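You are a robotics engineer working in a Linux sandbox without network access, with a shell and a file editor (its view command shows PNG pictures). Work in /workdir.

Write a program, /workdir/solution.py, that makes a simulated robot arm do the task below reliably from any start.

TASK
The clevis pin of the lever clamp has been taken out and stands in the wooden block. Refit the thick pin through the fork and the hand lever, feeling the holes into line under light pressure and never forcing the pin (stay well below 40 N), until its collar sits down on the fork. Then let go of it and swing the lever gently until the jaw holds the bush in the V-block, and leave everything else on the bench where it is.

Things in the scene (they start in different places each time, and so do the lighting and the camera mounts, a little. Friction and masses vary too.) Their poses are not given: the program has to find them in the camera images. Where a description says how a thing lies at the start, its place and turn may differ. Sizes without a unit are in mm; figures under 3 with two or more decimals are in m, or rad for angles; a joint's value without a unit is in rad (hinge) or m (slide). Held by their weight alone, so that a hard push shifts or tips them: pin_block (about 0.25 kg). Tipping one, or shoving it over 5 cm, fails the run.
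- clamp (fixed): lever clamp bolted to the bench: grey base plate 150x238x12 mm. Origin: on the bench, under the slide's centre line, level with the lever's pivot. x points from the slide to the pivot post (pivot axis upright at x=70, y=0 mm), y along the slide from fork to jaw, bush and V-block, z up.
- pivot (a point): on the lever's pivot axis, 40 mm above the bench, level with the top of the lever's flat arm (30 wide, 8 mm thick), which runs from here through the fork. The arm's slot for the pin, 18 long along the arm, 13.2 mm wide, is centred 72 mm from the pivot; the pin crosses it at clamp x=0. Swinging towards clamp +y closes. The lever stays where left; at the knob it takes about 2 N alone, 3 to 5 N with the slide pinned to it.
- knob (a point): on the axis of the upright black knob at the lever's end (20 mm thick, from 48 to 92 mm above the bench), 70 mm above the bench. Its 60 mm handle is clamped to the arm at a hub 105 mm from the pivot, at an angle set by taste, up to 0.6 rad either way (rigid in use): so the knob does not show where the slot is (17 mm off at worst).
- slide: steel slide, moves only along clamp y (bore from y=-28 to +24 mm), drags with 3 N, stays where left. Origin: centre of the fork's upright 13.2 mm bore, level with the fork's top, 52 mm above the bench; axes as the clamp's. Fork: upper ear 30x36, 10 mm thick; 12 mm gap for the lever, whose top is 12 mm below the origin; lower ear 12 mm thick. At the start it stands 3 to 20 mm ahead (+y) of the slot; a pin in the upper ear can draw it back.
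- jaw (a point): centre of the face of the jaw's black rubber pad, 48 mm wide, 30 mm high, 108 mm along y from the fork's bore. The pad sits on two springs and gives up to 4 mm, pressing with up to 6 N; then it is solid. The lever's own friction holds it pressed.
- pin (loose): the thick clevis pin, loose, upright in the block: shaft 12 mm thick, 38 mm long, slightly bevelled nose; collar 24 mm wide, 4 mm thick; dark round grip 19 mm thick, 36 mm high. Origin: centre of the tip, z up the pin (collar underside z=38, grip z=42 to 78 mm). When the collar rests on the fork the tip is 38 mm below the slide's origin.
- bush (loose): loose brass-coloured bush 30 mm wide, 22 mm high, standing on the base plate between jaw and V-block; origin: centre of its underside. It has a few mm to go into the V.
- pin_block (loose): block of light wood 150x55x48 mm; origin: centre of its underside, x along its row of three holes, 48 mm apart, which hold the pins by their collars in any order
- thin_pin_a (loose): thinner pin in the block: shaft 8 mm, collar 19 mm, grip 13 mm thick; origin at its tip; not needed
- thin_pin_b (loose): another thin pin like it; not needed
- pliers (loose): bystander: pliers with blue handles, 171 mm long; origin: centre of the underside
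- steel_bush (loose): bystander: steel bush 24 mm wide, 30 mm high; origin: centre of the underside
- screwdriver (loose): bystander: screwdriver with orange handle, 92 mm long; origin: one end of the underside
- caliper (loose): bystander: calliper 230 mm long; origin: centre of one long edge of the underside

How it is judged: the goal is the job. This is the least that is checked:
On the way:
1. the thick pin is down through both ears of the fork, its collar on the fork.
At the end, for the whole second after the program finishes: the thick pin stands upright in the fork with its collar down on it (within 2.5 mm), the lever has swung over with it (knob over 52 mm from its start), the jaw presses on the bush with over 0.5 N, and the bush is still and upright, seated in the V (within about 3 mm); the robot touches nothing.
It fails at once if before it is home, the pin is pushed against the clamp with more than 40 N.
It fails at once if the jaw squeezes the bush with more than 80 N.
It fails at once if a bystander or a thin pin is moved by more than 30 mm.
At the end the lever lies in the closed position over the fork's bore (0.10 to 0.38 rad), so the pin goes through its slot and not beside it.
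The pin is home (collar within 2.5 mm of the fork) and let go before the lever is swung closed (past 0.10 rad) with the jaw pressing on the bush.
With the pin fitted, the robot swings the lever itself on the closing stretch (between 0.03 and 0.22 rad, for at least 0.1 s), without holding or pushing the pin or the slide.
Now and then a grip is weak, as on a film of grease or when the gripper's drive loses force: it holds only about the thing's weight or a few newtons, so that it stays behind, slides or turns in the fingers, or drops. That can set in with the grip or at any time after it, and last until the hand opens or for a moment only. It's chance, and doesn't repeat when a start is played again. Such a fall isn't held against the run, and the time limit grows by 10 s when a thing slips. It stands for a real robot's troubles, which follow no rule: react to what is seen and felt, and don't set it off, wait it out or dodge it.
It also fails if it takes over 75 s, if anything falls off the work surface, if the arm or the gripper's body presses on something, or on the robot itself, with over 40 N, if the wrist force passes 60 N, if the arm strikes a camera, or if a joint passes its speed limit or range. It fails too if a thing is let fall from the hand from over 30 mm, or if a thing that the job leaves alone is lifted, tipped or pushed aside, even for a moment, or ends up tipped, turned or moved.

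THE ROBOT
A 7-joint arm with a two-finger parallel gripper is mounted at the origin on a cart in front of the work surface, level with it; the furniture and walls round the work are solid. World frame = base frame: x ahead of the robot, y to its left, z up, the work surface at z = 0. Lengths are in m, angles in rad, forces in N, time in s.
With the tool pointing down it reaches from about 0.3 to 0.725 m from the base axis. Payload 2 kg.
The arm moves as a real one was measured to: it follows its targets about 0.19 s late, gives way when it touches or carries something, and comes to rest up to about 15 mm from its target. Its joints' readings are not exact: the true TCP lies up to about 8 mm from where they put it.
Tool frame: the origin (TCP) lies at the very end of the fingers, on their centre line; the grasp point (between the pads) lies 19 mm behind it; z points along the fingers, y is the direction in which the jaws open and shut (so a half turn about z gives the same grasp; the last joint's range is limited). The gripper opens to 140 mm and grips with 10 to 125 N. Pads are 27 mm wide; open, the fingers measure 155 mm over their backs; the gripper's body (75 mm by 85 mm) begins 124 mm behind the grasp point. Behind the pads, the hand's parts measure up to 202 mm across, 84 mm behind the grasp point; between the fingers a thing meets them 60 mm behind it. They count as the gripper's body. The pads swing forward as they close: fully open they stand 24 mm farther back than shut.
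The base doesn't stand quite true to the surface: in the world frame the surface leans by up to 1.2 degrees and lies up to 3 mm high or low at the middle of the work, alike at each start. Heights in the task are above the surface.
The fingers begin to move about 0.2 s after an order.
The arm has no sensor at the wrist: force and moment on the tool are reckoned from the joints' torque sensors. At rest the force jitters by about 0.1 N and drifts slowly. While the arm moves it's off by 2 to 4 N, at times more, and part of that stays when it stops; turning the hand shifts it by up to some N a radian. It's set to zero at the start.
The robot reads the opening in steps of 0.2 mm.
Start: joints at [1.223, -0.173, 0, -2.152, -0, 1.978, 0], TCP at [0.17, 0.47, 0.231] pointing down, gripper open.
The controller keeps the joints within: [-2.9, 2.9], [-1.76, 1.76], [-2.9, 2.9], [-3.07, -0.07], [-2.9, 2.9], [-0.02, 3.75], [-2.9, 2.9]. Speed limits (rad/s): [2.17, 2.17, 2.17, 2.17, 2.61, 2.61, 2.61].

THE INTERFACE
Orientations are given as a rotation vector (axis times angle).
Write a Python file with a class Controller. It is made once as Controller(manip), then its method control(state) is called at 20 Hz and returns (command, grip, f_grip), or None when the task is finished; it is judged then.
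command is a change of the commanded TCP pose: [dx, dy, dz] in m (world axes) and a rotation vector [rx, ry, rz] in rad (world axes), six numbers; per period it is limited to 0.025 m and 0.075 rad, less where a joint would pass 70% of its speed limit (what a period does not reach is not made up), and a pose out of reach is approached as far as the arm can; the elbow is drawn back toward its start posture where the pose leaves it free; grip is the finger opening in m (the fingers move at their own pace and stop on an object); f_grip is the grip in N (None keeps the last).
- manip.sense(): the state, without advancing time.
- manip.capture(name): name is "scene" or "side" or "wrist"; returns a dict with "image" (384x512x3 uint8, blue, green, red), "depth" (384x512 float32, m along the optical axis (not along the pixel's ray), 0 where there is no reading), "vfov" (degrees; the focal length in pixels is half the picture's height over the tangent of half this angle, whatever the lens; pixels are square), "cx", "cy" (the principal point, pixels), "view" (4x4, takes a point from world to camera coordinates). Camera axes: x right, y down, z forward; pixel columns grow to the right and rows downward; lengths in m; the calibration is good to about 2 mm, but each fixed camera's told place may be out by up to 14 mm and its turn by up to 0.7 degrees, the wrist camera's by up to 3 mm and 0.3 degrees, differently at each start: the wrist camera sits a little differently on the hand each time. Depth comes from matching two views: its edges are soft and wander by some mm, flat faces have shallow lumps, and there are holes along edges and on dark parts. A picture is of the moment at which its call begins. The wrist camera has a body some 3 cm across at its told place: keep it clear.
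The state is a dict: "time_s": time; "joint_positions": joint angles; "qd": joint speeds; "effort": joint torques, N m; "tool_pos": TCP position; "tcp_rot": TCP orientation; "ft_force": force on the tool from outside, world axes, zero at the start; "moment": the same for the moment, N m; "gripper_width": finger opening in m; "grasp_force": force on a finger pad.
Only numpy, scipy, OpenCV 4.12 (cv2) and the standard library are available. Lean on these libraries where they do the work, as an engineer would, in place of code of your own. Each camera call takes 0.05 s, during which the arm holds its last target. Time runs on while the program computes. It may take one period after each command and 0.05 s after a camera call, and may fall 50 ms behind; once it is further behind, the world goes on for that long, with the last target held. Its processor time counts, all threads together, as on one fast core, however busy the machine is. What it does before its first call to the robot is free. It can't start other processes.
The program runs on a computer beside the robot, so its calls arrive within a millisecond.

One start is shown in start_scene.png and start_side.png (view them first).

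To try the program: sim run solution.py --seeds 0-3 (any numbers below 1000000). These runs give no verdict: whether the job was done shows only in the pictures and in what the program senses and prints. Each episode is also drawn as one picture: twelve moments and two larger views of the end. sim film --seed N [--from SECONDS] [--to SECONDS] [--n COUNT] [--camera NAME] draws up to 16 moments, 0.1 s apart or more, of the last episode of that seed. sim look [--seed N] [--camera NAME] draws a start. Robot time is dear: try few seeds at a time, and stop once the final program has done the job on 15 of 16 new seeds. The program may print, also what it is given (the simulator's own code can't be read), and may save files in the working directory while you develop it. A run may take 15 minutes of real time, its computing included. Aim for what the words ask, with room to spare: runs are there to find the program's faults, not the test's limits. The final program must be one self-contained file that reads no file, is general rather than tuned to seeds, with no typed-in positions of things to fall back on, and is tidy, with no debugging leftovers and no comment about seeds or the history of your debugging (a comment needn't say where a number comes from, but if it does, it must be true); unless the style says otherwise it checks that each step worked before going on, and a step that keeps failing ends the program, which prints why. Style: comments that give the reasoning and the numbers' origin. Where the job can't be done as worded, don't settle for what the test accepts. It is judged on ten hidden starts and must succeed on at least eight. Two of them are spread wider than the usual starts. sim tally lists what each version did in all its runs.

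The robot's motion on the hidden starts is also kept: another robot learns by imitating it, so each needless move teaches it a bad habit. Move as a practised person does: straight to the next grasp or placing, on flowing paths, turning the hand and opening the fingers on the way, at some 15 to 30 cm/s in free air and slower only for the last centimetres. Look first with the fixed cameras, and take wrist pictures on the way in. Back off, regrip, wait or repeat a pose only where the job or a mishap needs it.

```bash
cd /workdir; ls -la; sim --help; nproc; python3 -V; python3 -c "import numpy,scipy,cv2;print(numpy.__version__,scipy.__version__,cv2.__version__)"; pip list 2>/dev/null
```

View /workdir/start_scene.png

View /workdir/start_side.png

```text
total 512
drwxr-xr-x  3 agent agent   4096 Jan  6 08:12 .
drwxr-xr-x 23 root  root    4096 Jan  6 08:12 ..
drwxr-xr-x  2 agent agent   4096 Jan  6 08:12 pics
-rw-r--r--  1 agent agent 281814 Jan  1  1970 start_scene.png
-rw-r--r--  1 agent agent 225767 Jan  1  1970 start_side.png
usage: sim [-h] {run,look,film,tally} ...

positional arguments:
  {run,look,film,tally}

options:
  -h, --help            show this help message and exit
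4
Python 3.13.15
2.3.5 1.16.1 4.12.0
```

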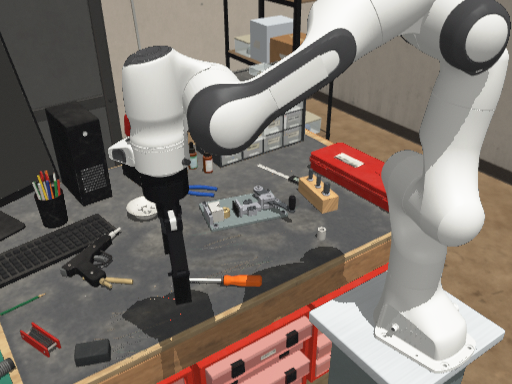

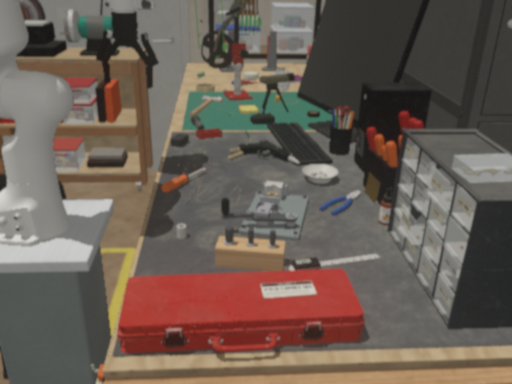

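```bash
cd /workdir; for c in run look film tally; do sim $c --help; done; ls pics; sim look --seed 0; sim look --seed 0 --camera wrist; sim tally
```

```text
usage: sim run [-h] [--seeds SEEDS] [--film] program

positional arguments:
  program

options:
  -h, --help     show this help message and exit
  --seeds SEEDS
  --film
usage: sim look [-h] [--seed SEED] [--camera CAMERA]

options:
  -h, --help       show this help message and exit
  --seed SEED
  --camera CAMERA
usage: sim film [-h] [--seed SEED] [--from START] [--to STOP] [--n N]
                [--camera CAMERA]

options:
  -h, --help       show this help message and exit
  --seed SEED
  --from START
  --to STOP
  --n N
  --camera CAMERA
usage: sim tally [-h] [program]

positional arguments:
  program

options:
  -h, --help  show this help message and exit
picture: /workdir/pics/look_1.png
picture: /workdir/pics/look_2.png
no runs yet
```

View /workdir/pics/look_1.png

View /workdir/pics/look_2.png

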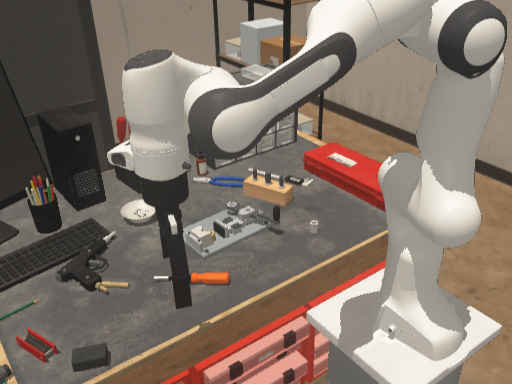

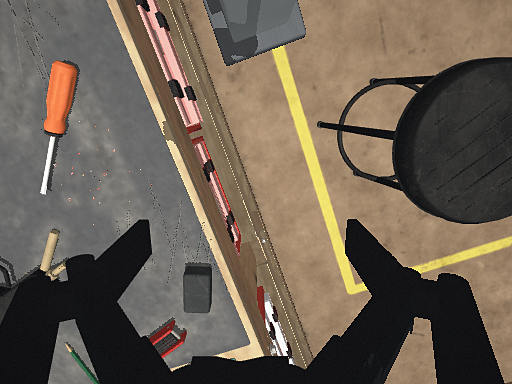

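```bash
cd /workdir; mkdir -p dev data; cat > dev/grab.py <<'E'
import numpy as np, pickle, time, os
from scipy.spatial.transform import Rotation as R
class Controller:
    def __init__(s,m):
        s.m=m; s.d={'st':m.sense()}
        for c in ('scene','side','wrist'): s.d[c]=m.capture(c)
        np.set_printoptions(precision=4,suppress=True)
        print(s.d['st'])
        for c in ('scene','side','wrist'): print(c,s.d[c]['vfov'],s.d[c]['cx'],s.d[c]['cy'],np.linalg.inv(s.d[c]['view']), s.d[c].keys())
        print(os.getcwd(), os.listdir('.'))
        pickle.dump(s.d,open('/workdir/data/start_%d.pkl'%(time.time()*1000),'wb'))
    def control(s,st): return None
E
time sim run dev/grab.py --seeds 0-1; ls data pics
```

```text
seed 0: ran (1.51 s, 0.06 s of it while the program computed)
  peaks (forces smoothed over 0.04 s; joint_speed as a share of its limit): {'wrist_N': 0.04, 'joint_speed': 0.0}
  printed:
    {'time_s': 0.0, 'joint_positions': array([ 1.223 , -0.1736,  0.    , -2.1535, -0.    ,  1.9785,  0.    ]), 'qd': array([-0.0018, -0.0005, -0.0011,  0.0005,  0.0011,  0.0028,  0.0002]), 'effort': array([ -0.3385, -25.4231,  -0.5227,  24.1237,   0.6427,   2.6325,
             0.0756]), 'tool_pos': array([0.1702, 0.4694, 0.2305]), 'tcp_rot': array([ 2.5716,  1.8031, -0.0018]), 'ft_force': array([0., 0., 0.]), 'moment': array([-0.0027, -0.0018, -0.0041]), 'grasp_force': 0.0, 'gripper_width': 0.139932}
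    scene 40.70473994486841 250.55057000903622 200.09830609313408 [[-0.5907 -0.4239  0.6866 -0.5061]
     [-0.8067  0.3298 -0.4904  0.7662]
     [-0.0185 -0.8435 -0.5367  0.8722]
     [ 0.      0.      0.      1.    ]] dict_keys(['image', 'depth', 'vfov', 'cx', 'cy', 'view'])
    side 41.45145697257073 254.50306824420431 195.05854441439217 [[ 0.9927 -0.0827  0.0875  0.4312]
     [-0.1138 -0.4067  0.9065 -1.1454]
     [-0.0394 -0.9098 -0.4131  0.6147]
     [ 0.      0.      0.      1.    ]] dict_keys(['image', 'depth', 'vfov', 'cx', 'cy', 'view'])
    wrist 65.5460900183113 255.48297504065135 189.52100426410547 [[-0.94    0.3304  0.0853  0.1354]
     [ 0.3413  0.9097  0.2366  0.394 ]
     [ 0.0006  0.2515 -0.9679  0.4541]
     [ 0.      0.      0.      1.    ]] dict_keys(['image', 'depth', 'vfov', 'cx', 'cy', 'view'])
    /workdir ['start_scene.png', 'start_side.png', 'dev', 'data', 'pics']
seed 1: ran (1.45 s)
  peaks (forces smoothed over 0.04 s; joint_speed as a share of its limit): {'wrist_N': 0.04, 'joint_speed': 0.0}
  printed:
    {'time_s': 0.0, 'joint_positions': array([ 1.223 , -0.1736,  0.    , -2.1535,  0.    ,  1.9785, -0.    ]), 'qd': array([-0.0015,  0.0002,  0.0022,  0.002 ,  0.0013,  0.0014,  0.0007]), 'effort': array([ -0.3341, -25.3897,  -0.5067,  24.1635,   0.6725,   2.6453,
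             0.0751]), 'tool_pos': array([0.1702, 0.4694, 0.2305]), 'tcp_rot': array([ 2.5716,  1.8031, -0.0018]), 'ft_force': array([0., 0., 0.]), 'moment': array([ 0.0041, -0.0093,  0.0027]), 'grasp_force': 0.0, 'gripper_width': 0.139932}
    scene 40.70473994486841 250.55057000903622 200.09830609313408 [[-0.5595 -0.4396  0.7027 -0.4866]
     [-0.8289  0.2979 -0.4735  0.7869]
     [-0.0012 -0.8474 -0.531   0.8669]
     [ 0.      0.      0.      1.    ]] dict_keys(['image', 'depth', 'vfov', 'cx', 'cy', 'view'])
    side 41.45145697257073 254.50306824420431 195.05854441439217 [[ 0.9947 -0.0673  0.0783  0.4493]
     [-0.1001 -0.4425  0.8912 -1.1412]
     [-0.0253 -0.8942 -0.4469  0.6387]
     [ 0.      0.      0.      1.    ]] dict_keys(['image', 'depth', 'vfov', 'cx', 'cy', 'view'])
    wrist 65.5460900183113 255.48297504065135 189.52100426410547 [[-0.94    0.3304  0.0853  0.1354]
     [ 0.3413  0.9097  0.2366  0.394 ]
     [ 0.0006  0.2515 -0.9679  0.4541]
     [ 0.      0.      0.      1.    ]] dict_keys(['image', 'depth', 'vfov', 'cx', 'cy', 'view'])
    /workdir ['start_scene.png', 'start_side.png', 'dev', 'data', 'pics']
2 run
data:
start_1799223398939.pkl
start_1799223401897.pkl

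pics:
look_1.png
look_2.png

real	0m25.065s
user	0m0.040s
sys	0m0.000s
```

```bash
cd /workdir; cat > dev/u.py <<'E'
import numpy as np, cv2, pickle, glob
from scipy.spatial.transform import Rotation as R
np.set_printoptions(precision=4,suppress=True,linewidth=160)
def cloud(c):
    d=c['depth']; f=192/np.tan(np.radians(c['vfov'])/2)
    v,u=np.mgrid[:384,:512]
    P=np.stack([(u-c['cx'])/f*d,(v-c['cy'])/f*d,d],-1)
    T=np.linalg.inv(c['view'])
    return P@T[:3,:3].T+T[:3,3], d>0
def ortho(c,x0=.25,x1=.85,y0=-.4,y1=.4,res=.001,sp=1,zmax=.12):
    P,ok=cloud(c); ok&=(P[...,2]<zmax)&(P[...,2]>-.03)
    p=P[ok]; col=c['image'][ok]; o=np.argsort(p[:,2]); p=p[o]; col=col[o]
    H,W=int((x1-x0)/res),int((y1-y0)/res)
    im=np.zeros((H,W,3),np.uint8); h=np.full((H,W),-1.,np.float32)
    r=((x1-p[:,0])/res).astype(int); cc=((y1-p[:,1])/res).astype(int)
    k=(r>=sp)&(r<H-sp)&(cc>=sp)&(cc<W-sp)
    for a in range(-sp,sp+1):
        for b in range(-sp,sp+1):
            m=k.copy(); m[k]=p[k,2]>h[r[k]+a,cc[k]+b]
            im[r[m]+a,cc[m]+b]=col[m]; h[r[m]+a,cc[m]+b]=p[m,2]
    hv=cv2.applyColorMap(np.clip((h+.01)/.11*255,0,255).astype(np.uint8),cv2.COLORMAP_TURBO); hv[h<-.5]=0
    return im,hv
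E
cat > dev/v1.py <<'E'
from u import *
for i,f in enumerate(sorted(glob.glob('../data/start*'))):
    d=pickle.load(open(f,'rb'))
    cv2.imwrite(f'../pics/o{i}.png',np.vstack([np.hstack(ortho(d[c])) for c in ('scene','side')]))
E
cd dev; python3 v1.py
```

View /workdir/pics/o0.png

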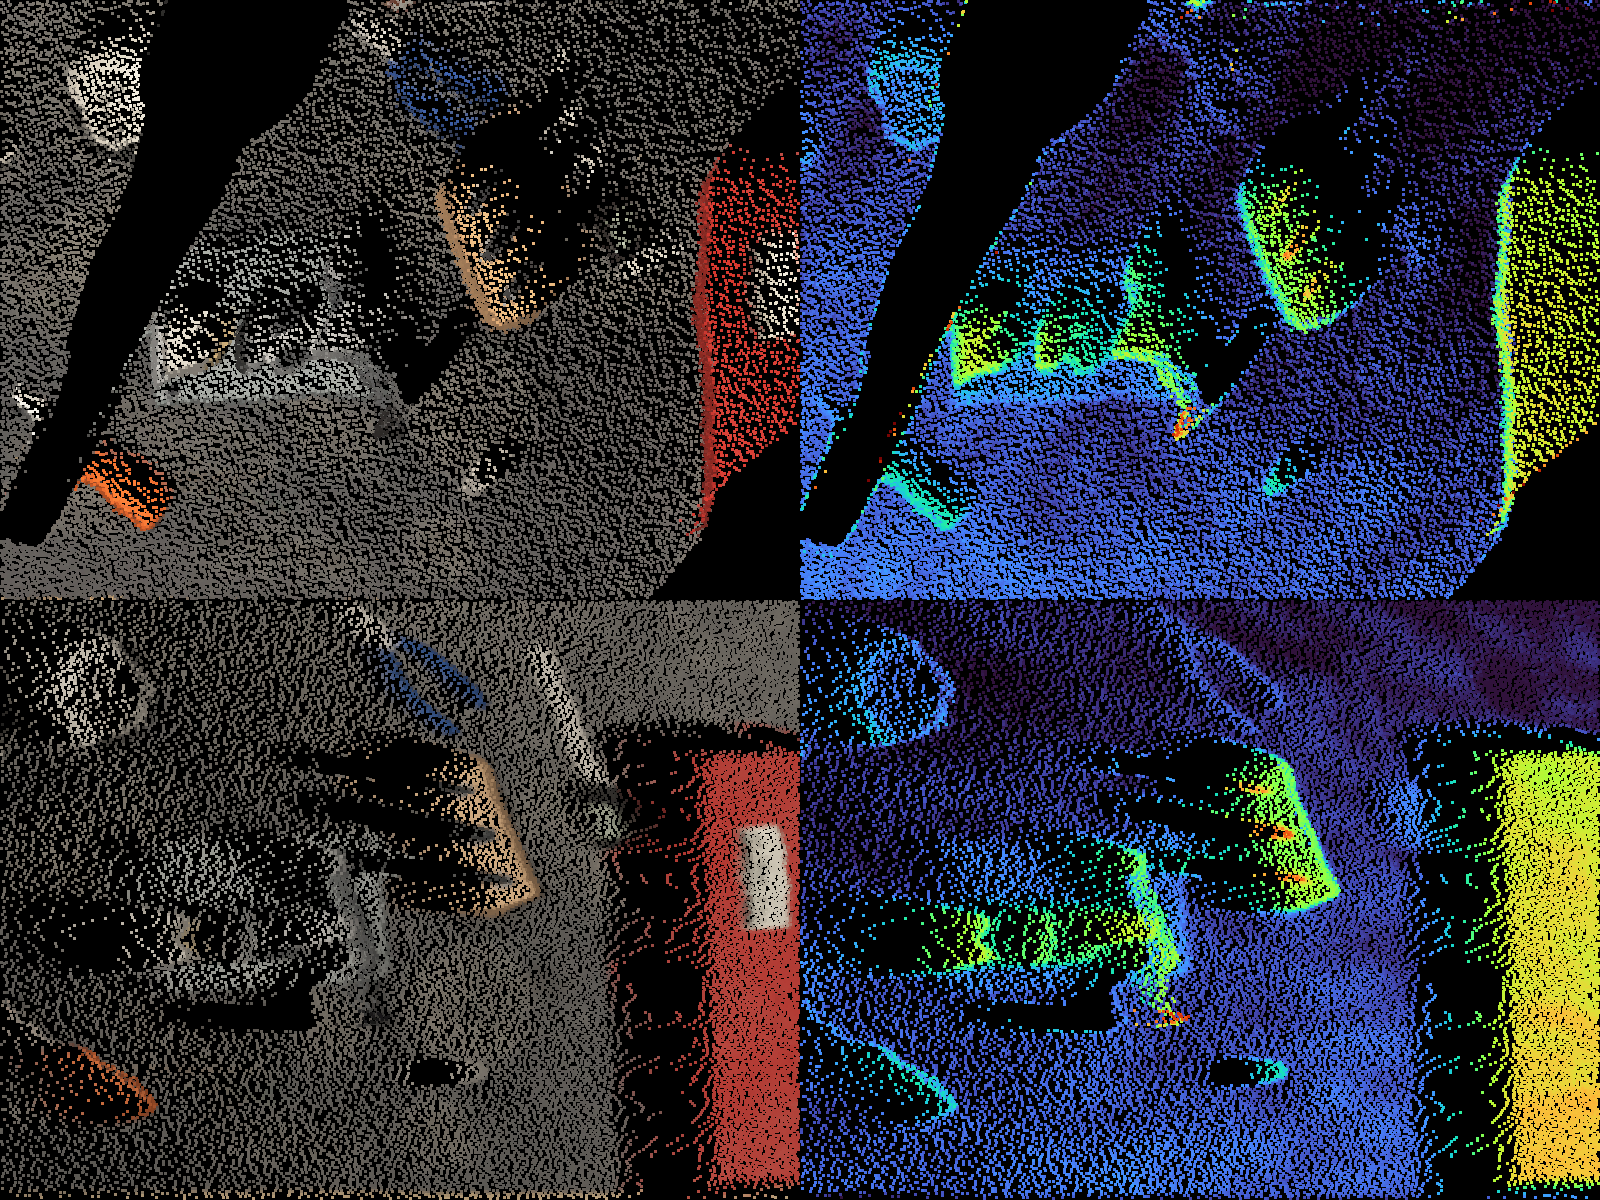

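```bash
cd /workdir; cat > dev/grab2.py <<'E'
import numpy as np, pickle, time, os
from scipy.spatial.transform import Rotation as R
def down(y): return R.from_euler('z',y)*R.from_rotvec([np.pi,0,0])
class Controller:
    def __init__(s,m):
        s.m=m; s.st=m.sense(); s.p=s.st['tool_pos'].copy(); s.r=R.from_rotvec(s.st['tcp_rot']); s.g=.14; s.log=[]; s.pics=[]
        s.it=s.run()
    def move(s,p,y,T,wait=1.):
        p0,r0=s.p.copy(),s.r; n=int(T*20); dr=(down(y)*r0.inv()).as_rotvec()
        for i in range(1,n+1+int(wait*20)):
            u=min(1,i/n); u=u**3*(10-15*u+6*u*u)
            pn=p0+(np.array(p)-p0)*u; rn=R.from_rotvec(dr*u)*r0
            c=np.r_[pn-s.p,(rn*s.r.inv()).as_rotvec()]; s.p,s.r=pn,rn
            yield c
        s.pics.append((s.m.sense(),s.m.capture('wrist')))
    def run(s):
        s.g=.05
        yield from s.move([.5,.1,.22],0,2.5)
        yield from s.move([.48,.08,.12],0,1)
        s.g=.02
        yield from s.move([.48,.08,.11],1.57,2)
        yield from s.move([.48,.04,.11],-1.2,3)
        yield from s.move([.58,-.08,.13],0,2)
        yield from s.move([.578,-.08,.13],0,.3)
        yield from s.move([.576,-.08,.13],0,.3)
        yield from s.move([.576,-.078,.13],0,.3)
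        yield from s.move([.576,-.076,.13],0,.3)
        yield from s.move([.576,-.076,.128],0,.3)
        yield from s.move([.576,-.076,.126],0,.3)
    def control(s,st):
        s.st=st; s.log.append((st,s.p.copy(),s.r.as_rotvec()))
        c=next(s.it,None)
        if c is None:
            pickle.dump((s.log,s.pics),open('/workdir/data/g2.pkl','wb')); return None
        return c,s.g,40
E
sim run dev/grab2.py --seeds 0; cd dev; cat > v2.py <<'E'
from u import *
log,pics=pickle.load(open('../data/g2.pkl','rb'))
for i,(st,c) in enumerate(pics[:5]):
    P,ok=cloud(c); hv=cv2.applyColorMap(np.clip((P[...,2]+.01)/.11*255,0,255).astype(np.uint8),cv2.COLORMAP_TURBO); hv[~ok]=0
    cv2.imwrite(f'../pics/w{i}.png',cv2.resize(np.hstack([c['image'],hv]),None,fx=2,fy=2,interpolation=cv2.INTER_CUBIC))
for st,p,r in log[::3]:
    print('%.2f'%st['time_s'],p,((st['tool_pos']-p)*1e3).round(2),(R.from_rotvec(st['tcp_rot'])*R.from_rotvec(r).inv()).as_rotvec().round(3),st['ft_force'].round(1),st['gripper_width'])
E
python3 v2.py; python3 -c "import matplotlib"
```

```text
seed 0: ran (25.45 s, 0.3 s of it while the program computed)
  peaks (forces smoothed over 0.04 s; joint_speed as a share of its limit): {'wrist_N': 1.17, 'joint_speed': 0.56}
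seed 0 drawn, picture: /workdir/pics/film_3_0.png
1 run
0.00 [0.1702 0.4694 0.2305] [0. 0. 0.] [0. 0. 0.] [0. 0. 0.] 0.139932
0.15 [0.1708 0.4687 0.2304] [-0.65  0.73  0.02] [-0.     0.     0.002] [ 0.  -0.1  0. ] 0.139932
0.30 [0.1749 0.4641 0.2303] [-4.7   5.21  0.07] [-0.     0.     0.017] [-0.4 -0.7 -0.1] 0.11762399999999999
0.45 [0.1846 0.4533 0.23  ] [-12.26  14.32  -0.62] [-0.002  0.002  0.047] [-1.4 -0.9 -0.7] 0.080184
0.60 [0.2009 0.435  0.2295] [-20.14  25.99  -2.55] [-0.006  0.006  0.079] [-0.7  0.6 -2.1] 0.050232
0.75 [0.224  0.4092 0.2288] [-27.55  37.27  -3.61] [-0.008  0.012  0.109] [-0.3  2.2 -1.7] 0.050076
0.90 [0.2529 0.3767 0.2278] [-33.19  46.37  -2.98] [-0.008  0.015  0.137] [ 0.5  1.8 -1.8] 0.050076
1.05 [0.2865 0.3392 0.2268] [-36.97  52.28  -1.73] [-0.007  0.015  0.159] [ 0.9  0.6 -2. ] 0.050076
1.20 [0.3227 0.2986 0.2256] [-39.44  54.76  -0.75] [-0.005  0.015  0.174] [ 2.8  0.6 -1.6] 0.050076
1.35 [0.3597 0.2571 0.2244] [-40.85  53.88  -0.18] [-0.003  0.015  0.18 ] [ 2.  -2.2 -1.2] 0.050076
1.50 [0.3953 0.2173 0.2233] [-41.38  50.03   0.06] [-0.001  0.017  0.176] [ 3.6  0.7 -0.7] 0.050076
1.65 [0.4275 0.1812 0.2223] [-43.29  43.04  -0.33] [0.004 0.018 0.163] [ 6.4 -1.2 -3.5] 0.050076
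1.80 [0.4546 0.1509 0.2214] [-42.75  35.61   0.19] [0.012 0.014 0.143] [ 4.7 -5.3 -1.2] 0.050076
1.95 [0.4755 0.1275 0.2208] [-37.28  26.83   0.67] [0.012 0.01  0.117] [ 5.4 -2.4 -1.8] 0.050076
2.10 [0.4895 0.1117 0.2203] [-28.95  16.41   0.05] [0.003 0.006 0.089] [ 3.7 -4.9 -2.3] 0.050076
2.25 [0.4972 0.1032 0.2201] [-20.19   6.35  -1.08] [-0.008  0.006  0.06 ] [ 3.4 -5.1 -0.5] 0.050076
2.40 [0.4998 0.1002 0.22  ] [-12.58  -0.9   -2.15] [-0.011  0.007  0.035] [ 4.3 -4.8 -3. ] 0.050076
2.55 [0.5  0.1  0.22] [-7.7  -5.11 -2.74] [-0.012  0.007  0.02 ] [ 5.5 -5.9 -1.5] 0.050076
2.70 [0.5  0.1  0.22] [-6.38 -5.14 -2.63] [-0.012  0.007  0.015] [ 5.7 -5.5 -1.8] 0.050076
2.85 [0.5  0.1  0.22] [-6.4  -4.17 -2.22] [-0.012  0.006  0.015] [ 5.2 -5.9 -1.6] 0.050076
3.00 [0.5  0.1  0.22] [-6.4  -3.92 -1.88] [-0.012  0.006  0.014] [ 5.9 -5.4 -1.5] 0.050076
3.15 [0.5  0.1  0.22] [-6.37 -4.06 -1.76] [-0.012  0.005  0.012] [ 6.5 -5.7 -2.1] 0.050076
3.30 [0.5  0.1  0.22] [-6.39 -4.14 -1.77] [-0.013  0.005  0.01 ] [ 6.4 -5.6 -1.6] 0.050076
3.45 [0.5  0.1  0.22] [-6.42 -4.14 -1.81] [-0.013  0.005  0.009] [ 5.9 -5.7 -1.4] 0.050076
3.84 [0.4998 0.0998 0.2191] [-6.26 -4.17 -1.02] [-0.014  0.006  0.006] [ 5.5 -5.6 -1.8] 0.050076
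3.99 [0.4979 0.0979 0.2096] [-4.44 -2.26  8.2 ] [-0.014  0.006  0.006] [ 4.9 -5.1 -0.9] 0.050076
4.14 [0.4937 0.0937 0.1883] [ 0.36  1.07 25.53] [-0.016  0.007  0.003] [ 5.6 -4.3  0.5] 0.050076
4.29 [0.4881 0.0881 0.1607] [ 4.9   3.5  36.43] [-0.017  0.006 -0.003] [ 5.5 -5.  -0.7] 0.050076
4.44 [0.4833 0.0833 0.1363] [ 5.23  3.09 33.36] [-0.019  0.009 -0.007] [ 5.8 -6.1 -1. ] 0.050076
4.59 [0.4805 0.0805 0.1227] [ 1.85  0.17 19.28] [-0.02   0.013 -0.008] [ 3.8 -5.6 -1.5] 0.050076
4.74 [0.48 0.08 0.12] [-2.39 -3.11  3.84] [-0.021  0.017 -0.008] [ 4.4 -5.7 -2.4] 0.050076
4.89 [0.48 0.08 0.12] [-4.04 -4.09 -1.52] [-0.021  0.017 -0.008] [ 4.1 -5.5 -2.1] 0.050076
5.04 [0.48 0.08 0.12] [-3.41 -3.57 -1.37] [-0.02   0.015 -0.008] [ 4.1 -5.6 -1.7] 0.050076
5.19 [0.48 0.08 0.12] [-3.26 -3.27 -1.26] [-0.019  0.014 -0.008] [ 3.5 -6.2 -1.3] 0.050076
5.34 [0.48 0.08 0.12] [-3.24 -3.24 -1.2 ] [-0.019  0.014 -0.008] [ 3.6 -5.9 -1.5] 0.050076
5.49 [0.48 0.08 0.12] [-3.22 -3.28 -1.15] [-0.019  0.014 -0.008] [ 3.7 -6.2 -1.4] 0.050076
5.64 [0.48 0.08 0.12] [-3.2  -3.28 -1.1 ] [-0.019  0.014 -0.008] [ 3.6 -6.1 -1.5] 0.050076
5.84 [0.48 0.08 0.12] [-3.19 -3.26 -1.04] [-0.019  0.014 -0.008] [ 3.8 -6.  -1.6] 0.050076
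5.99 [0.48   0.08   0.1199] [-3.17 -3.28 -0.92] [-0.019  0.014 -0.021] [ 3.9 -5.9 -1.5] 0.050076
6.14 [0.48   0.08   0.1196] [-3.17 -3.25 -0.57] [-0.02   0.013 -0.058] [ 4.2 -5.3 -2.1] 0.02028
6.29 [0.48  0.08  0.119] [-3.14 -3.23  0.09] [-0.02   0.013 -0.115] [ 5.2 -4.5 -2. ] 0.019968
6.44 [0.48  0.08  0.118] [-3.   -3.21  1.07] [-0.02   0.012 -0.177] [ 4.8 -4.1 -0.9] 0.019968
6.59 [0.48   0.08   0.1168] [-2.84 -3.08  2.17] [-0.019  0.01  -0.231] [ 3.9 -3.  -0.2] 0.019968
6.74 [0.48   0.08   0.1155] [-2.99 -2.88  2.93] [-0.019  0.01  -0.27 ] [ 2.1 -1.6 -1. ] 0.019968
6.89 [0.48   0.08   0.1141] [-3.35 -2.69  3.43] [-0.018  0.009 -0.287] [ 2.3 -0.   0.5] 0.019968
7.04 [0.48   0.08   0.1128] [-3.68 -2.49  3.66] [-0.017  0.01  -0.28 ] [ 1.  -1.2 -0.9] 0.019968
7.19 [0.48   0.08   0.1116] [-3.91 -2.31  3.46] [-0.016  0.01  -0.249] [ 1.   1.7 -1.8] 0.019968
7.34 [0.48   0.08   0.1108] [-4.08 -2.17  3.  ] [-0.016  0.011 -0.199] [-1.5 -0.8 -1.4] 0.019968
7.49 [0.48   0.08   0.1103] [-4.23 -2.06  2.49] [-0.015  0.013 -0.138] [-0.9  1.2 -0.4] 0.019968
7.64 [0.48 0.08 0.11] [-4.33 -1.98  2.05] [-0.015  0.014 -0.078] [-1.   2.1 -1.5] 0.019968
7.79 [0.48 0.08 0.11] [-4.39 -1.97  1.78] [-0.014  0.014 -0.033] [-1.4  2.8 -1.7] 0.019968
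7.94 [0.48 0.08 0.11] [-4.34 -2.34  1.72] [-0.014  0.015 -0.015] [-1.4  1.4 -1.3] 0.019968
8.09 [0.48 0.08 0.11] [-4.29 -2.6   1.73] [-0.014  0.015 -0.01 ] [-1.4  1.8 -0.6] 0.019968
8.24 [0.48 0.08 0.11] [-4.29 -2.59  1.76] [-0.014  0.015 -0.009] [-1.7  1.5 -0.5] 0.019968
8.39 [0.48 0.08 0.11] [-4.29 -2.53  1.78] [-0.014  0.015 -0.009] [-1.9  1.3 -0.2] 0.019968
8.54 [0.48 0.08 0.11] [-4.29 -2.53  1.78] [-0.014  0.015 -0.009] [-1.8  1.4 -0.2] 0.019968
8.69 [0.48 0.08 0.11] [-4.29 -2.54  1.77] [-0.014  0.015 -0.008] [-1.9  1.4 -0.2] 0.019968
8.89 [0.48 0.08 0.11] [-4.3  -2.55  1.76] [-0.014  0.015 -0.008] [-1.9  1.5 -0.2] 0.019968
9.04 [0.48   0.0799 0.11  ] [-4.3  -2.46  1.75] [-0.014  0.015 -0.001] [-2.1  1.2 -0.2] 0.019968
9.19 [0.48   0.0795 0.11  ] [-4.32 -2.04  1.74] [-0.013  0.015  0.026] [-2.1  0.8  0.1] 0.019968
9.34 [0.48   0.0786 0.11  ] [-4.28 -1.69  1.71] [-0.01   0.016  0.075] [-1.2  1.5  0.3] 0.019968
9.49 [0.48   0.0771 0.11  ] [-4.14 -1.46  1.64] [-0.009  0.016  0.125] [-1.5  0.3 -2.1] 0.019968
9.64 [0.48   0.0751 0.11  ] [-4.   -0.69  1.52] [-0.008  0.016  0.176] [-2.5 -0.9 -0.4] 0.019968
9.79 [0.48   0.0726 0.11  ] [-3.8   0.15  1.34] [-0.008  0.017  0.226] [-1.8 -0.1 -0.8] 0.019968
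9.94 [0.48   0.0695 0.11  ] [-3.52  0.79  1.12] [-0.008  0.017  0.27 ] [-0.2 -0.5  0.4] 0.019968
10.09 [0.48   0.0661 0.11  ] [-3.19  1.24  0.87] [-0.008  0.017  0.307] [1.6 2.1 0.5] 0.019968
10.24 [0.48   0.0625 0.11  ] [-2.87  1.56  0.6 ] [-0.008  0.017  0.342] [ 2.8 -0.3 -0.5] 0.019968
10.39 [0.48   0.0588 0.11  ] [-2.59  1.7   0.32] [-0.009  0.017  0.378] [ 2.7 -0.5 -2.4] 0.019968
10.54 [0.48   0.0551 0.11  ] [-2.38  1.63  0.03] [-0.009  0.018  0.409] [ 3.4 -3.6 -0.6] 0.019968
10.69 [0.48   0.0516 0.11  ] [-2.25  1.36 -0.24] [-0.009  0.018  0.427] [ 5.3 -3.6 -1.5] 0.019968
10.84 [0.48   0.0484 0.11  ] [-2.19  0.93 -0.49] [-0.009  0.019  0.421] [ 4.5 -5.4  0.7] 0.019968
10.99 [0.48   0.0457 0.11  ] [-2.16  0.38 -0.72] [-0.01   0.019  0.392] [ 5.9 -7.6 -2.3] 0.019968
11.14 [0.48   0.0435 0.11  ] [-2.18 -0.25 -0.93] [-0.011  0.02   0.35 ] [ 2.5 -9.5 -0.5] 0.019968
11.29 [0.48   0.0418 0.11  ] [-2.21 -0.97 -1.11] [-0.011  0.02   0.301] [  1.2 -10.9  -1.8] 0.019968
11.44 [0.48   0.0408 0.11  ] [-2.24 -1.69 -1.25] [-0.012  0.02   0.251] [  2.8 -10.8  -1.8] 0.019968
11.59 [0.48   0.0402 0.11  ] [-2.27 -2.33 -1.35] [-0.013  0.02   0.204] [  3.  -10.   -0.5] 0.019968
11.74 [0.48 0.04 0.11] [-2.3  -2.81 -1.41] [-0.013  0.02   0.167] [  3.3 -12.1  -0.8] 0.019968
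11.89 [0.48 0.04 0.11] [-2.32 -3.01 -1.44] [-0.013  0.02   0.145] [  4.  -11.8  -1.6] 0.019968
12.04 [0.48 0.04 0.11] [-2.33 -3.01 -1.44] [-0.013  0.02   0.138] [  4.  -11.9  -2. ] 0.019968
12.19 [0.48 0.04 0.11] [-2.33 -3.01 -1.44] [-0.013  0.02   0.137] [  4.2 -11.8  -2.2] 0.019968
12.34 [0.48 0.04 0.11] [-2.33 -3.01 -1.44] [-0.013  0.02   0.136] [  3.9 -11.5  -1.9] 0.019968
12.49 [0.48 0.04 0.11] [-2.32 -3.01 -1.44] [-0.013  0.02   0.136] [  4.  -11.5  -1.8] 0.019968
12.64 [0.48 0.04 0.11] [-2.33 -3.01 -1.45] [-0.013  0.02   0.136] [  3.9 -11.5  -1.9] 0.019968
12.79 [0.48 0.04 0.11] [-2.33 -3.01 -1.45] [-0.013  0.02   0.136] [  4.  -11.4  -1.9] 0.019968
12.99 [0.4801 0.0399 0.11  ] [-2.44 -2.87 -1.47] [-0.013  0.02   0.134] [  4.  -11.5  -1.8] 0.019968
13.14 [0.4816 0.0381 0.1103] [-3.93 -1.08 -1.77] [-0.013  0.02   0.116] [  4.1 -11.5  -1.8] 0.019968
13.29 [0.4858 0.033  0.1112] [-8.12  3.91 -2.6 ] [-0.014  0.019  0.069] [  3.7 -12.2  -1.9] 0.019968
13.44 [0.4932 0.0242 0.1126] [-15.01  10.91  -3.93] [-0.014  0.018  0.019] [-0.1 -9.1 -1.6] 0.019968
13.59 [0.5035 0.0118 0.1147] [-21.25  16.38  -3.64] [-0.013  0.012 -0.029] [  3.4 -11.8  -0.6] 0.019968
13.74 [ 0.5161 -0.0034  0.1172] [-23.9   19.68  -2.58] [-0.011  0.003 -0.069] [  4.5 -10.6  -0.8] 0.019968
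13.89 [ 0.53 -0.02  0.12] [-23.89  21.13  -2.56] [-0.011 -0.007 -0.095] [ 3.  -7.2  0.1] 0.019968
14.04 [ 0.5439 -0.0366  0.1228] [-21.76  20.61  -3.27] [-0.012 -0.017 -0.101] [ 3.7 -8.2 -0.4] 0.019968
14.19 [ 0.5565 -0.0518  0.1253] [-19.77  18.11  -3.79] [-0.015 -0.02  -0.089] [ 4.8 -8.8 -0.5] 0.019968
14.34 [ 0.5668 -0.0642  0.1274] [-16.94  14.55  -3.57] [-0.017 -0.019 -0.061] [ 5.  -7.6 -1.4] 0.019968
14.49 [ 0.5742 -0.073   0.1288] [-13.02  10.14  -3.08] [-0.017 -0.018 -0.019] [ 5.3 -5.9 -0.3] 0.019968
14.64 [ 0.5784 -0.0781  0.1297] [-8.6   5.05 -2.7 ] [-0.018 -0.017  0.028] [ 5.1 -6.  -2.5] 0.019968
14.79 [ 0.5799 -0.0799  0.13  ] [-4.49  0.43 -2.51] [-0.019 -0.015  0.071] [ 5.5 -4.9 -1.3] 0.019968
14.94 [ 0.58 -0.08  0.13] [-1.8  -2.23 -2.47] [-0.019 -0.014  0.099] [ 5.5 -4.9 -1.3] 0.019968
15.09 [ 0.58 -0.08  0.13] [-0.96 -2.61 -2.47] [-0.02  -0.013  0.108] [ 4.1 -4.6 -0.3] 0.019968
15.24 [ 0.58 -0.08  0.13] [-0.87 -2.35 -2.33] [-0.019 -0.013  0.111] [ 3.9 -5.   0. ] 0.019968
15.39 [ 0.58 -0.08  0.13] [-0.82 -2.06 -2.3 ] [-0.019 -0.013  0.111] [ 3.8 -5.4 -0.4] 0.019968
15.54 [ 0.58 -0.08  0.13] [-0.82 -1.97 -2.32] [-0.019 -0.013  0.111] [ 3.6 -5.6 -0.5] 0.019968
15.69 [ 0.58 -0.08  0.13] [-0.82 -1.93 -2.33] [-0.018 -0.013  0.111] [ 4.1 -5.4 -0.6] 0.019968
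15.84 [ 0.58 -0.08  0.13] [-0.81 -1.86 -2.35] [-0.018 -0.013  0.111] [ 3.8 -5.3 -0.7] 0.019968
16.04 [ 0.5796 -0.08    0.13  ] [-0.37 -1.74 -2.36] [-0.017 -0.013  0.111] [ 3.9 -4.9 -0.6] 0.019968
16.19 [ 0.5781 -0.08    0.13  ] [ 1.1  -1.7  -2.37] [-0.017 -0.013  0.111] [ 4.1 -4.8 -0.8] 0.019968
16.34 [ 0.578 -0.08   0.13 ] [ 1.02 -1.75 -2.42] [-0.017 -0.012  0.111] [ 3.4 -4.9 -0.2] 0.019968
16.49 [ 0.578 -0.08   0.13 ] [ 0.97 -1.77 -2.44] [-0.017 -0.012  0.111] [ 3.6 -4.8 -0.5] 0.019968
16.64 [ 0.578 -0.08   0.13 ] [ 0.98 -1.7  -2.45] [-0.016 -0.012  0.111] [ 3.5 -4.4 -0.6] 0.019968
16.79 [ 0.578 -0.08   0.13 ] [ 0.99 -1.61 -2.46] [-0.016 -0.012  0.111] [ 3.5 -4.5 -1. ] 0.019968
16.94 [ 0.578 -0.08   0.13 ] [ 1.   -1.54 -2.47] [-0.016 -0.012  0.111] [ 3.7 -4.8 -0.9] 0.019968
17.09 [ 0.578 -0.08   0.13 ] [ 1.   -1.49 -2.47] [-0.015 -0.013  0.111] [ 3.8 -4.7 -0.4] 0.019968
17.24 [ 0.578 -0.08   0.13 ] [ 1.01 -1.43 -2.48] [-0.015 -0.013  0.111] [ 3.7 -4.8 -0.6] 0.019968
17.44 [ 0.577 -0.08   0.13 ] [ 2.01 -1.38 -2.49] [-0.015 -0.013  0.111] [ 3.7 -5.2 -0.8] 0.019968
17.59 [ 0.576 -0.08   0.13 ] [ 2.91 -1.4  -2.52] [-0.015 -0.012  0.111] [ 3.4 -5.3 -1.5] 0.019968
17.74 [ 0.576 -0.08   0.13 ] [ 2.79 -1.49 -2.55] [-0.015 -0.012  0.111] [ 2.9 -5.1 -1.6] 0.019968
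17.89 [ 0.576 -0.08   0.13 ] [ 2.77 -1.51 -2.56] [-0.014 -0.012  0.111] [ 3.  -4.8 -1.7] 0.019968
18.04 [ 0.576 -0.08   0.13 ] [ 2.77 -1.45 -2.56] [-0.014 -0.012  0.111] [ 3.5 -4.9 -1.3] 0.019968
18.19 [ 0.576 -0.08   0.13 ] [ 2.78 -1.39 -2.57] [-0.014 -0.012  0.111] [ 3.4 -4.9 -1.4] 0.019968
18.34 [ 0.576 -0.08   0.13 ] [ 2.78 -1.35 -2.57] [-0.014 -0.012  0.111] [ 3.4 -5.2 -1.6] 0.019968
18.49 [ 0.576 -0.08   0.13 ] [ 2.78 -1.32 -2.58] [-0.014 -0.012  0.111] [ 3.5 -5.2 -1.3] 0.019968
18.69 [ 0.576  -0.0799  0.13  ] [ 2.79 -1.35 -2.58] [-0.014 -0.012  0.111] [ 3.4 -5.2 -1.3] 0.019968
18.84 [ 0.576  -0.0784  0.13  ] [ 2.8  -2.75 -2.58] [-0.013 -0.012  0.111] [ 3.4 -5.3 -1.5] 0.019968
18.99 [ 0.576 -0.078  0.13 ] [ 2.91 -2.28 -2.59] [-0.013 -0.012  0.112] [ 4.4 -6.2 -1.7] 0.019968
19.14 [ 0.576 -0.078  0.13 ] [ 3.03 -1.35 -2.6 ] [-0.013 -0.012  0.114] [ 5.2 -5.7 -1.3] 0.019968
19.29 [ 0.576 -0.078  0.13 ] [ 3.05 -1.18 -2.6 ] [-0.013 -0.012  0.114] [ 5.  -5.2 -1.5] 0.019968
19.44 [ 0.576 -0.078  0.13 ] [ 3.04 -1.26 -2.6 ] [-0.013 -0.012  0.114] [ 4.9 -5.4 -1.6] 0.019968
19.59 [ 0.576 -0.078  0.13 ] [ 3.04 -1.3  -2.6 ] [-0.013 -0.012  0.114] [ 5.2 -5.1 -1.4] 0.019968
19.74 [ 0.576 -0.078  0.13 ] [ 3.04 -1.28 -2.6 ] [-0.013 -0.012  0.114] [ 5.1 -5.1 -1.2] 0.019968
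19.89 [ 0.576 -0.078  0.13 ] [ 3.04 -1.25 -2.6 ] [-0.013 -0.012  0.114] [ 5.1 -5.  -1.2] 0.019968
20.09 [ 0.576  -0.0776  0.13  ] [ 3.04 -1.65 -2.6 ] [-0.013 -0.012  0.114] [ 5.2 -4.9 -1.1] 0.019968
20.24 [ 0.576  -0.0761  0.13  ] [ 3.07 -2.89 -2.61] [-0.012 -0.012  0.114] [ 5.  -5.3 -1.5] 0.019968
20.39 [ 0.576 -0.076  0.13 ] [ 3.2  -1.91 -2.62] [-0.012 -0.012  0.116] [ 5.3 -5.9 -0.9] 0.019968
20.54 [ 0.576 -0.076  0.13 ] [ 3.27 -1.31 -2.62] [-0.012 -0.012  0.117] [ 6.3 -6.  -1.5] 0.019968
20.69 [ 0.576 -0.076  0.13 ] [ 3.28 -1.28 -2.62] [-0.012 -0.012  0.117] [ 6.4 -5.9 -1.6] 0.019968
20.84 [ 0.576 -0.076  0.13 ] [ 3.28 -1.28 -2.62] [-0.012 -0.012  0.117] [ 6.4 -6.  -1.5] 0.019968
20.99 [ 0.576 -0.076  0.13 ] [ 3.28 -1.28 -2.62] [-0.012 -0.012  0.117] [ 6.3 -5.9 -1.6] 0.019968
21.14 [ 0.576 -0.076  0.13 ] [ 3.28 -1.29 -2.62] [-0.012 -0.012  0.117] [ 6.3 -5.9 -1.5] 0.019968
21.29 [ 0.576 -0.076  0.13 ] [ 3.27 -1.28 -2.62] [-0.012 -0.012  0.117] [ 6.3 -5.8 -1.5] 0.019968
21.49 [ 0.576 -0.076  0.129] [ 3.27 -1.28 -1.62] [-0.012 -0.012  0.117] [ 6.3 -5.7 -1.5] 0.019968
21.64 [ 0.576 -0.076  0.128] [ 3.27 -1.27 -0.62] [-0.012 -0.012  0.117] [ 6.3 -5.7 -1.6] 0.019968
21.79 [ 0.576 -0.076  0.128] [ 3.28 -1.27 -0.62] [-0.012 -0.012  0.117] [ 6.4 -5.6 -1.6] 0.019968
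21.94 [ 0.576 -0.076  0.128] [ 3.28 -1.26 -0.62] [-0.012 -0.012  0.117] [ 6.3 -5.7 -1.5] 0.019968
22.09 [ 0.576 -0.076  0.128] [ 3.28 -1.25 -0.63] [-0.012 -0.012  0.117] [ 6.4 -5.6 -1.5] 0.019968
22.24 [ 0.576 -0.076  0.128] [ 3.28 -1.25 -0.62] [-0.012 -0.012  0.117] [ 6.3 -5.6 -1.5] 0.019968
22.39 [ 0.576 -0.076  0.128] [ 3.28 -1.24 -0.62] [-0.012 -0.012  0.117] [ 6.3 -5.6 -1.6] 0.019968
22.54 [ 0.576 -0.076  0.128] [ 3.28 -1.24 -0.62] [-0.012 -0.012  0.117] [ 6.4 -5.6 -1.5] 0.019968
22.74 [ 0.576  -0.076   0.1279] [ 3.28 -1.23 -0.55] [-0.012 -0.012  0.117] [ 6.4 -5.6 -1.6] 0.019968
22.89 [ 0.576  -0.076   0.1264] [ 3.27 -1.23  0.94] [-0.012 -0.012  0.117] [ 6.5 -5.5 -1.5] 0.019968
23.04 [ 0.576 -0.076  0.126] [ 3.1  -1.2   0.84] [-0.012 -0.011  0.117] [ 6.  -6.8 -1. ] 0.019968
23.19 [ 0.576 -0.076  0.126] [ 2.8  -1.17 -0.  ] [-0.011 -0.01   0.117] [ 5.1 -5.9 -1.6] 0.019968
23.34 [ 0.576 -0.076  0.126] [ 2.69 -1.16 -0.31] [-0.011 -0.01   0.117] [ 5.3 -5.6 -1.3] 0.019968
23.49 [ 0.576 -0.076  0.126] [ 2.69 -1.16 -0.31] [-0.011 -0.01   0.117] [ 5.2 -5.4 -1.1] 0.019968
23.64 [ 0.576 -0.076  0.126] [ 2.69 -1.15 -0.32] [-0.011 -0.01   0.117] [ 5.2 -5.8 -1.1] 0.019968
23.79 [ 0.576 -0.076  0.126] [ 2.69 -1.15 -0.31] [-0.011 -0.01   0.117] [ 5.1 -5.8 -1.1] 0.019968
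23.94 [ 0.576 -0.076  0.126] [ 2.69 -1.15 -0.31] [-0.011 -0.01   0.117] [ 5.2 -5.7 -1.2] 0.019968
Traceback (most recent call last):
  File "<string>", line 1, in <module>
    import matplotlib
ModuleNotFoundError: No module named 'matplotlib'
```

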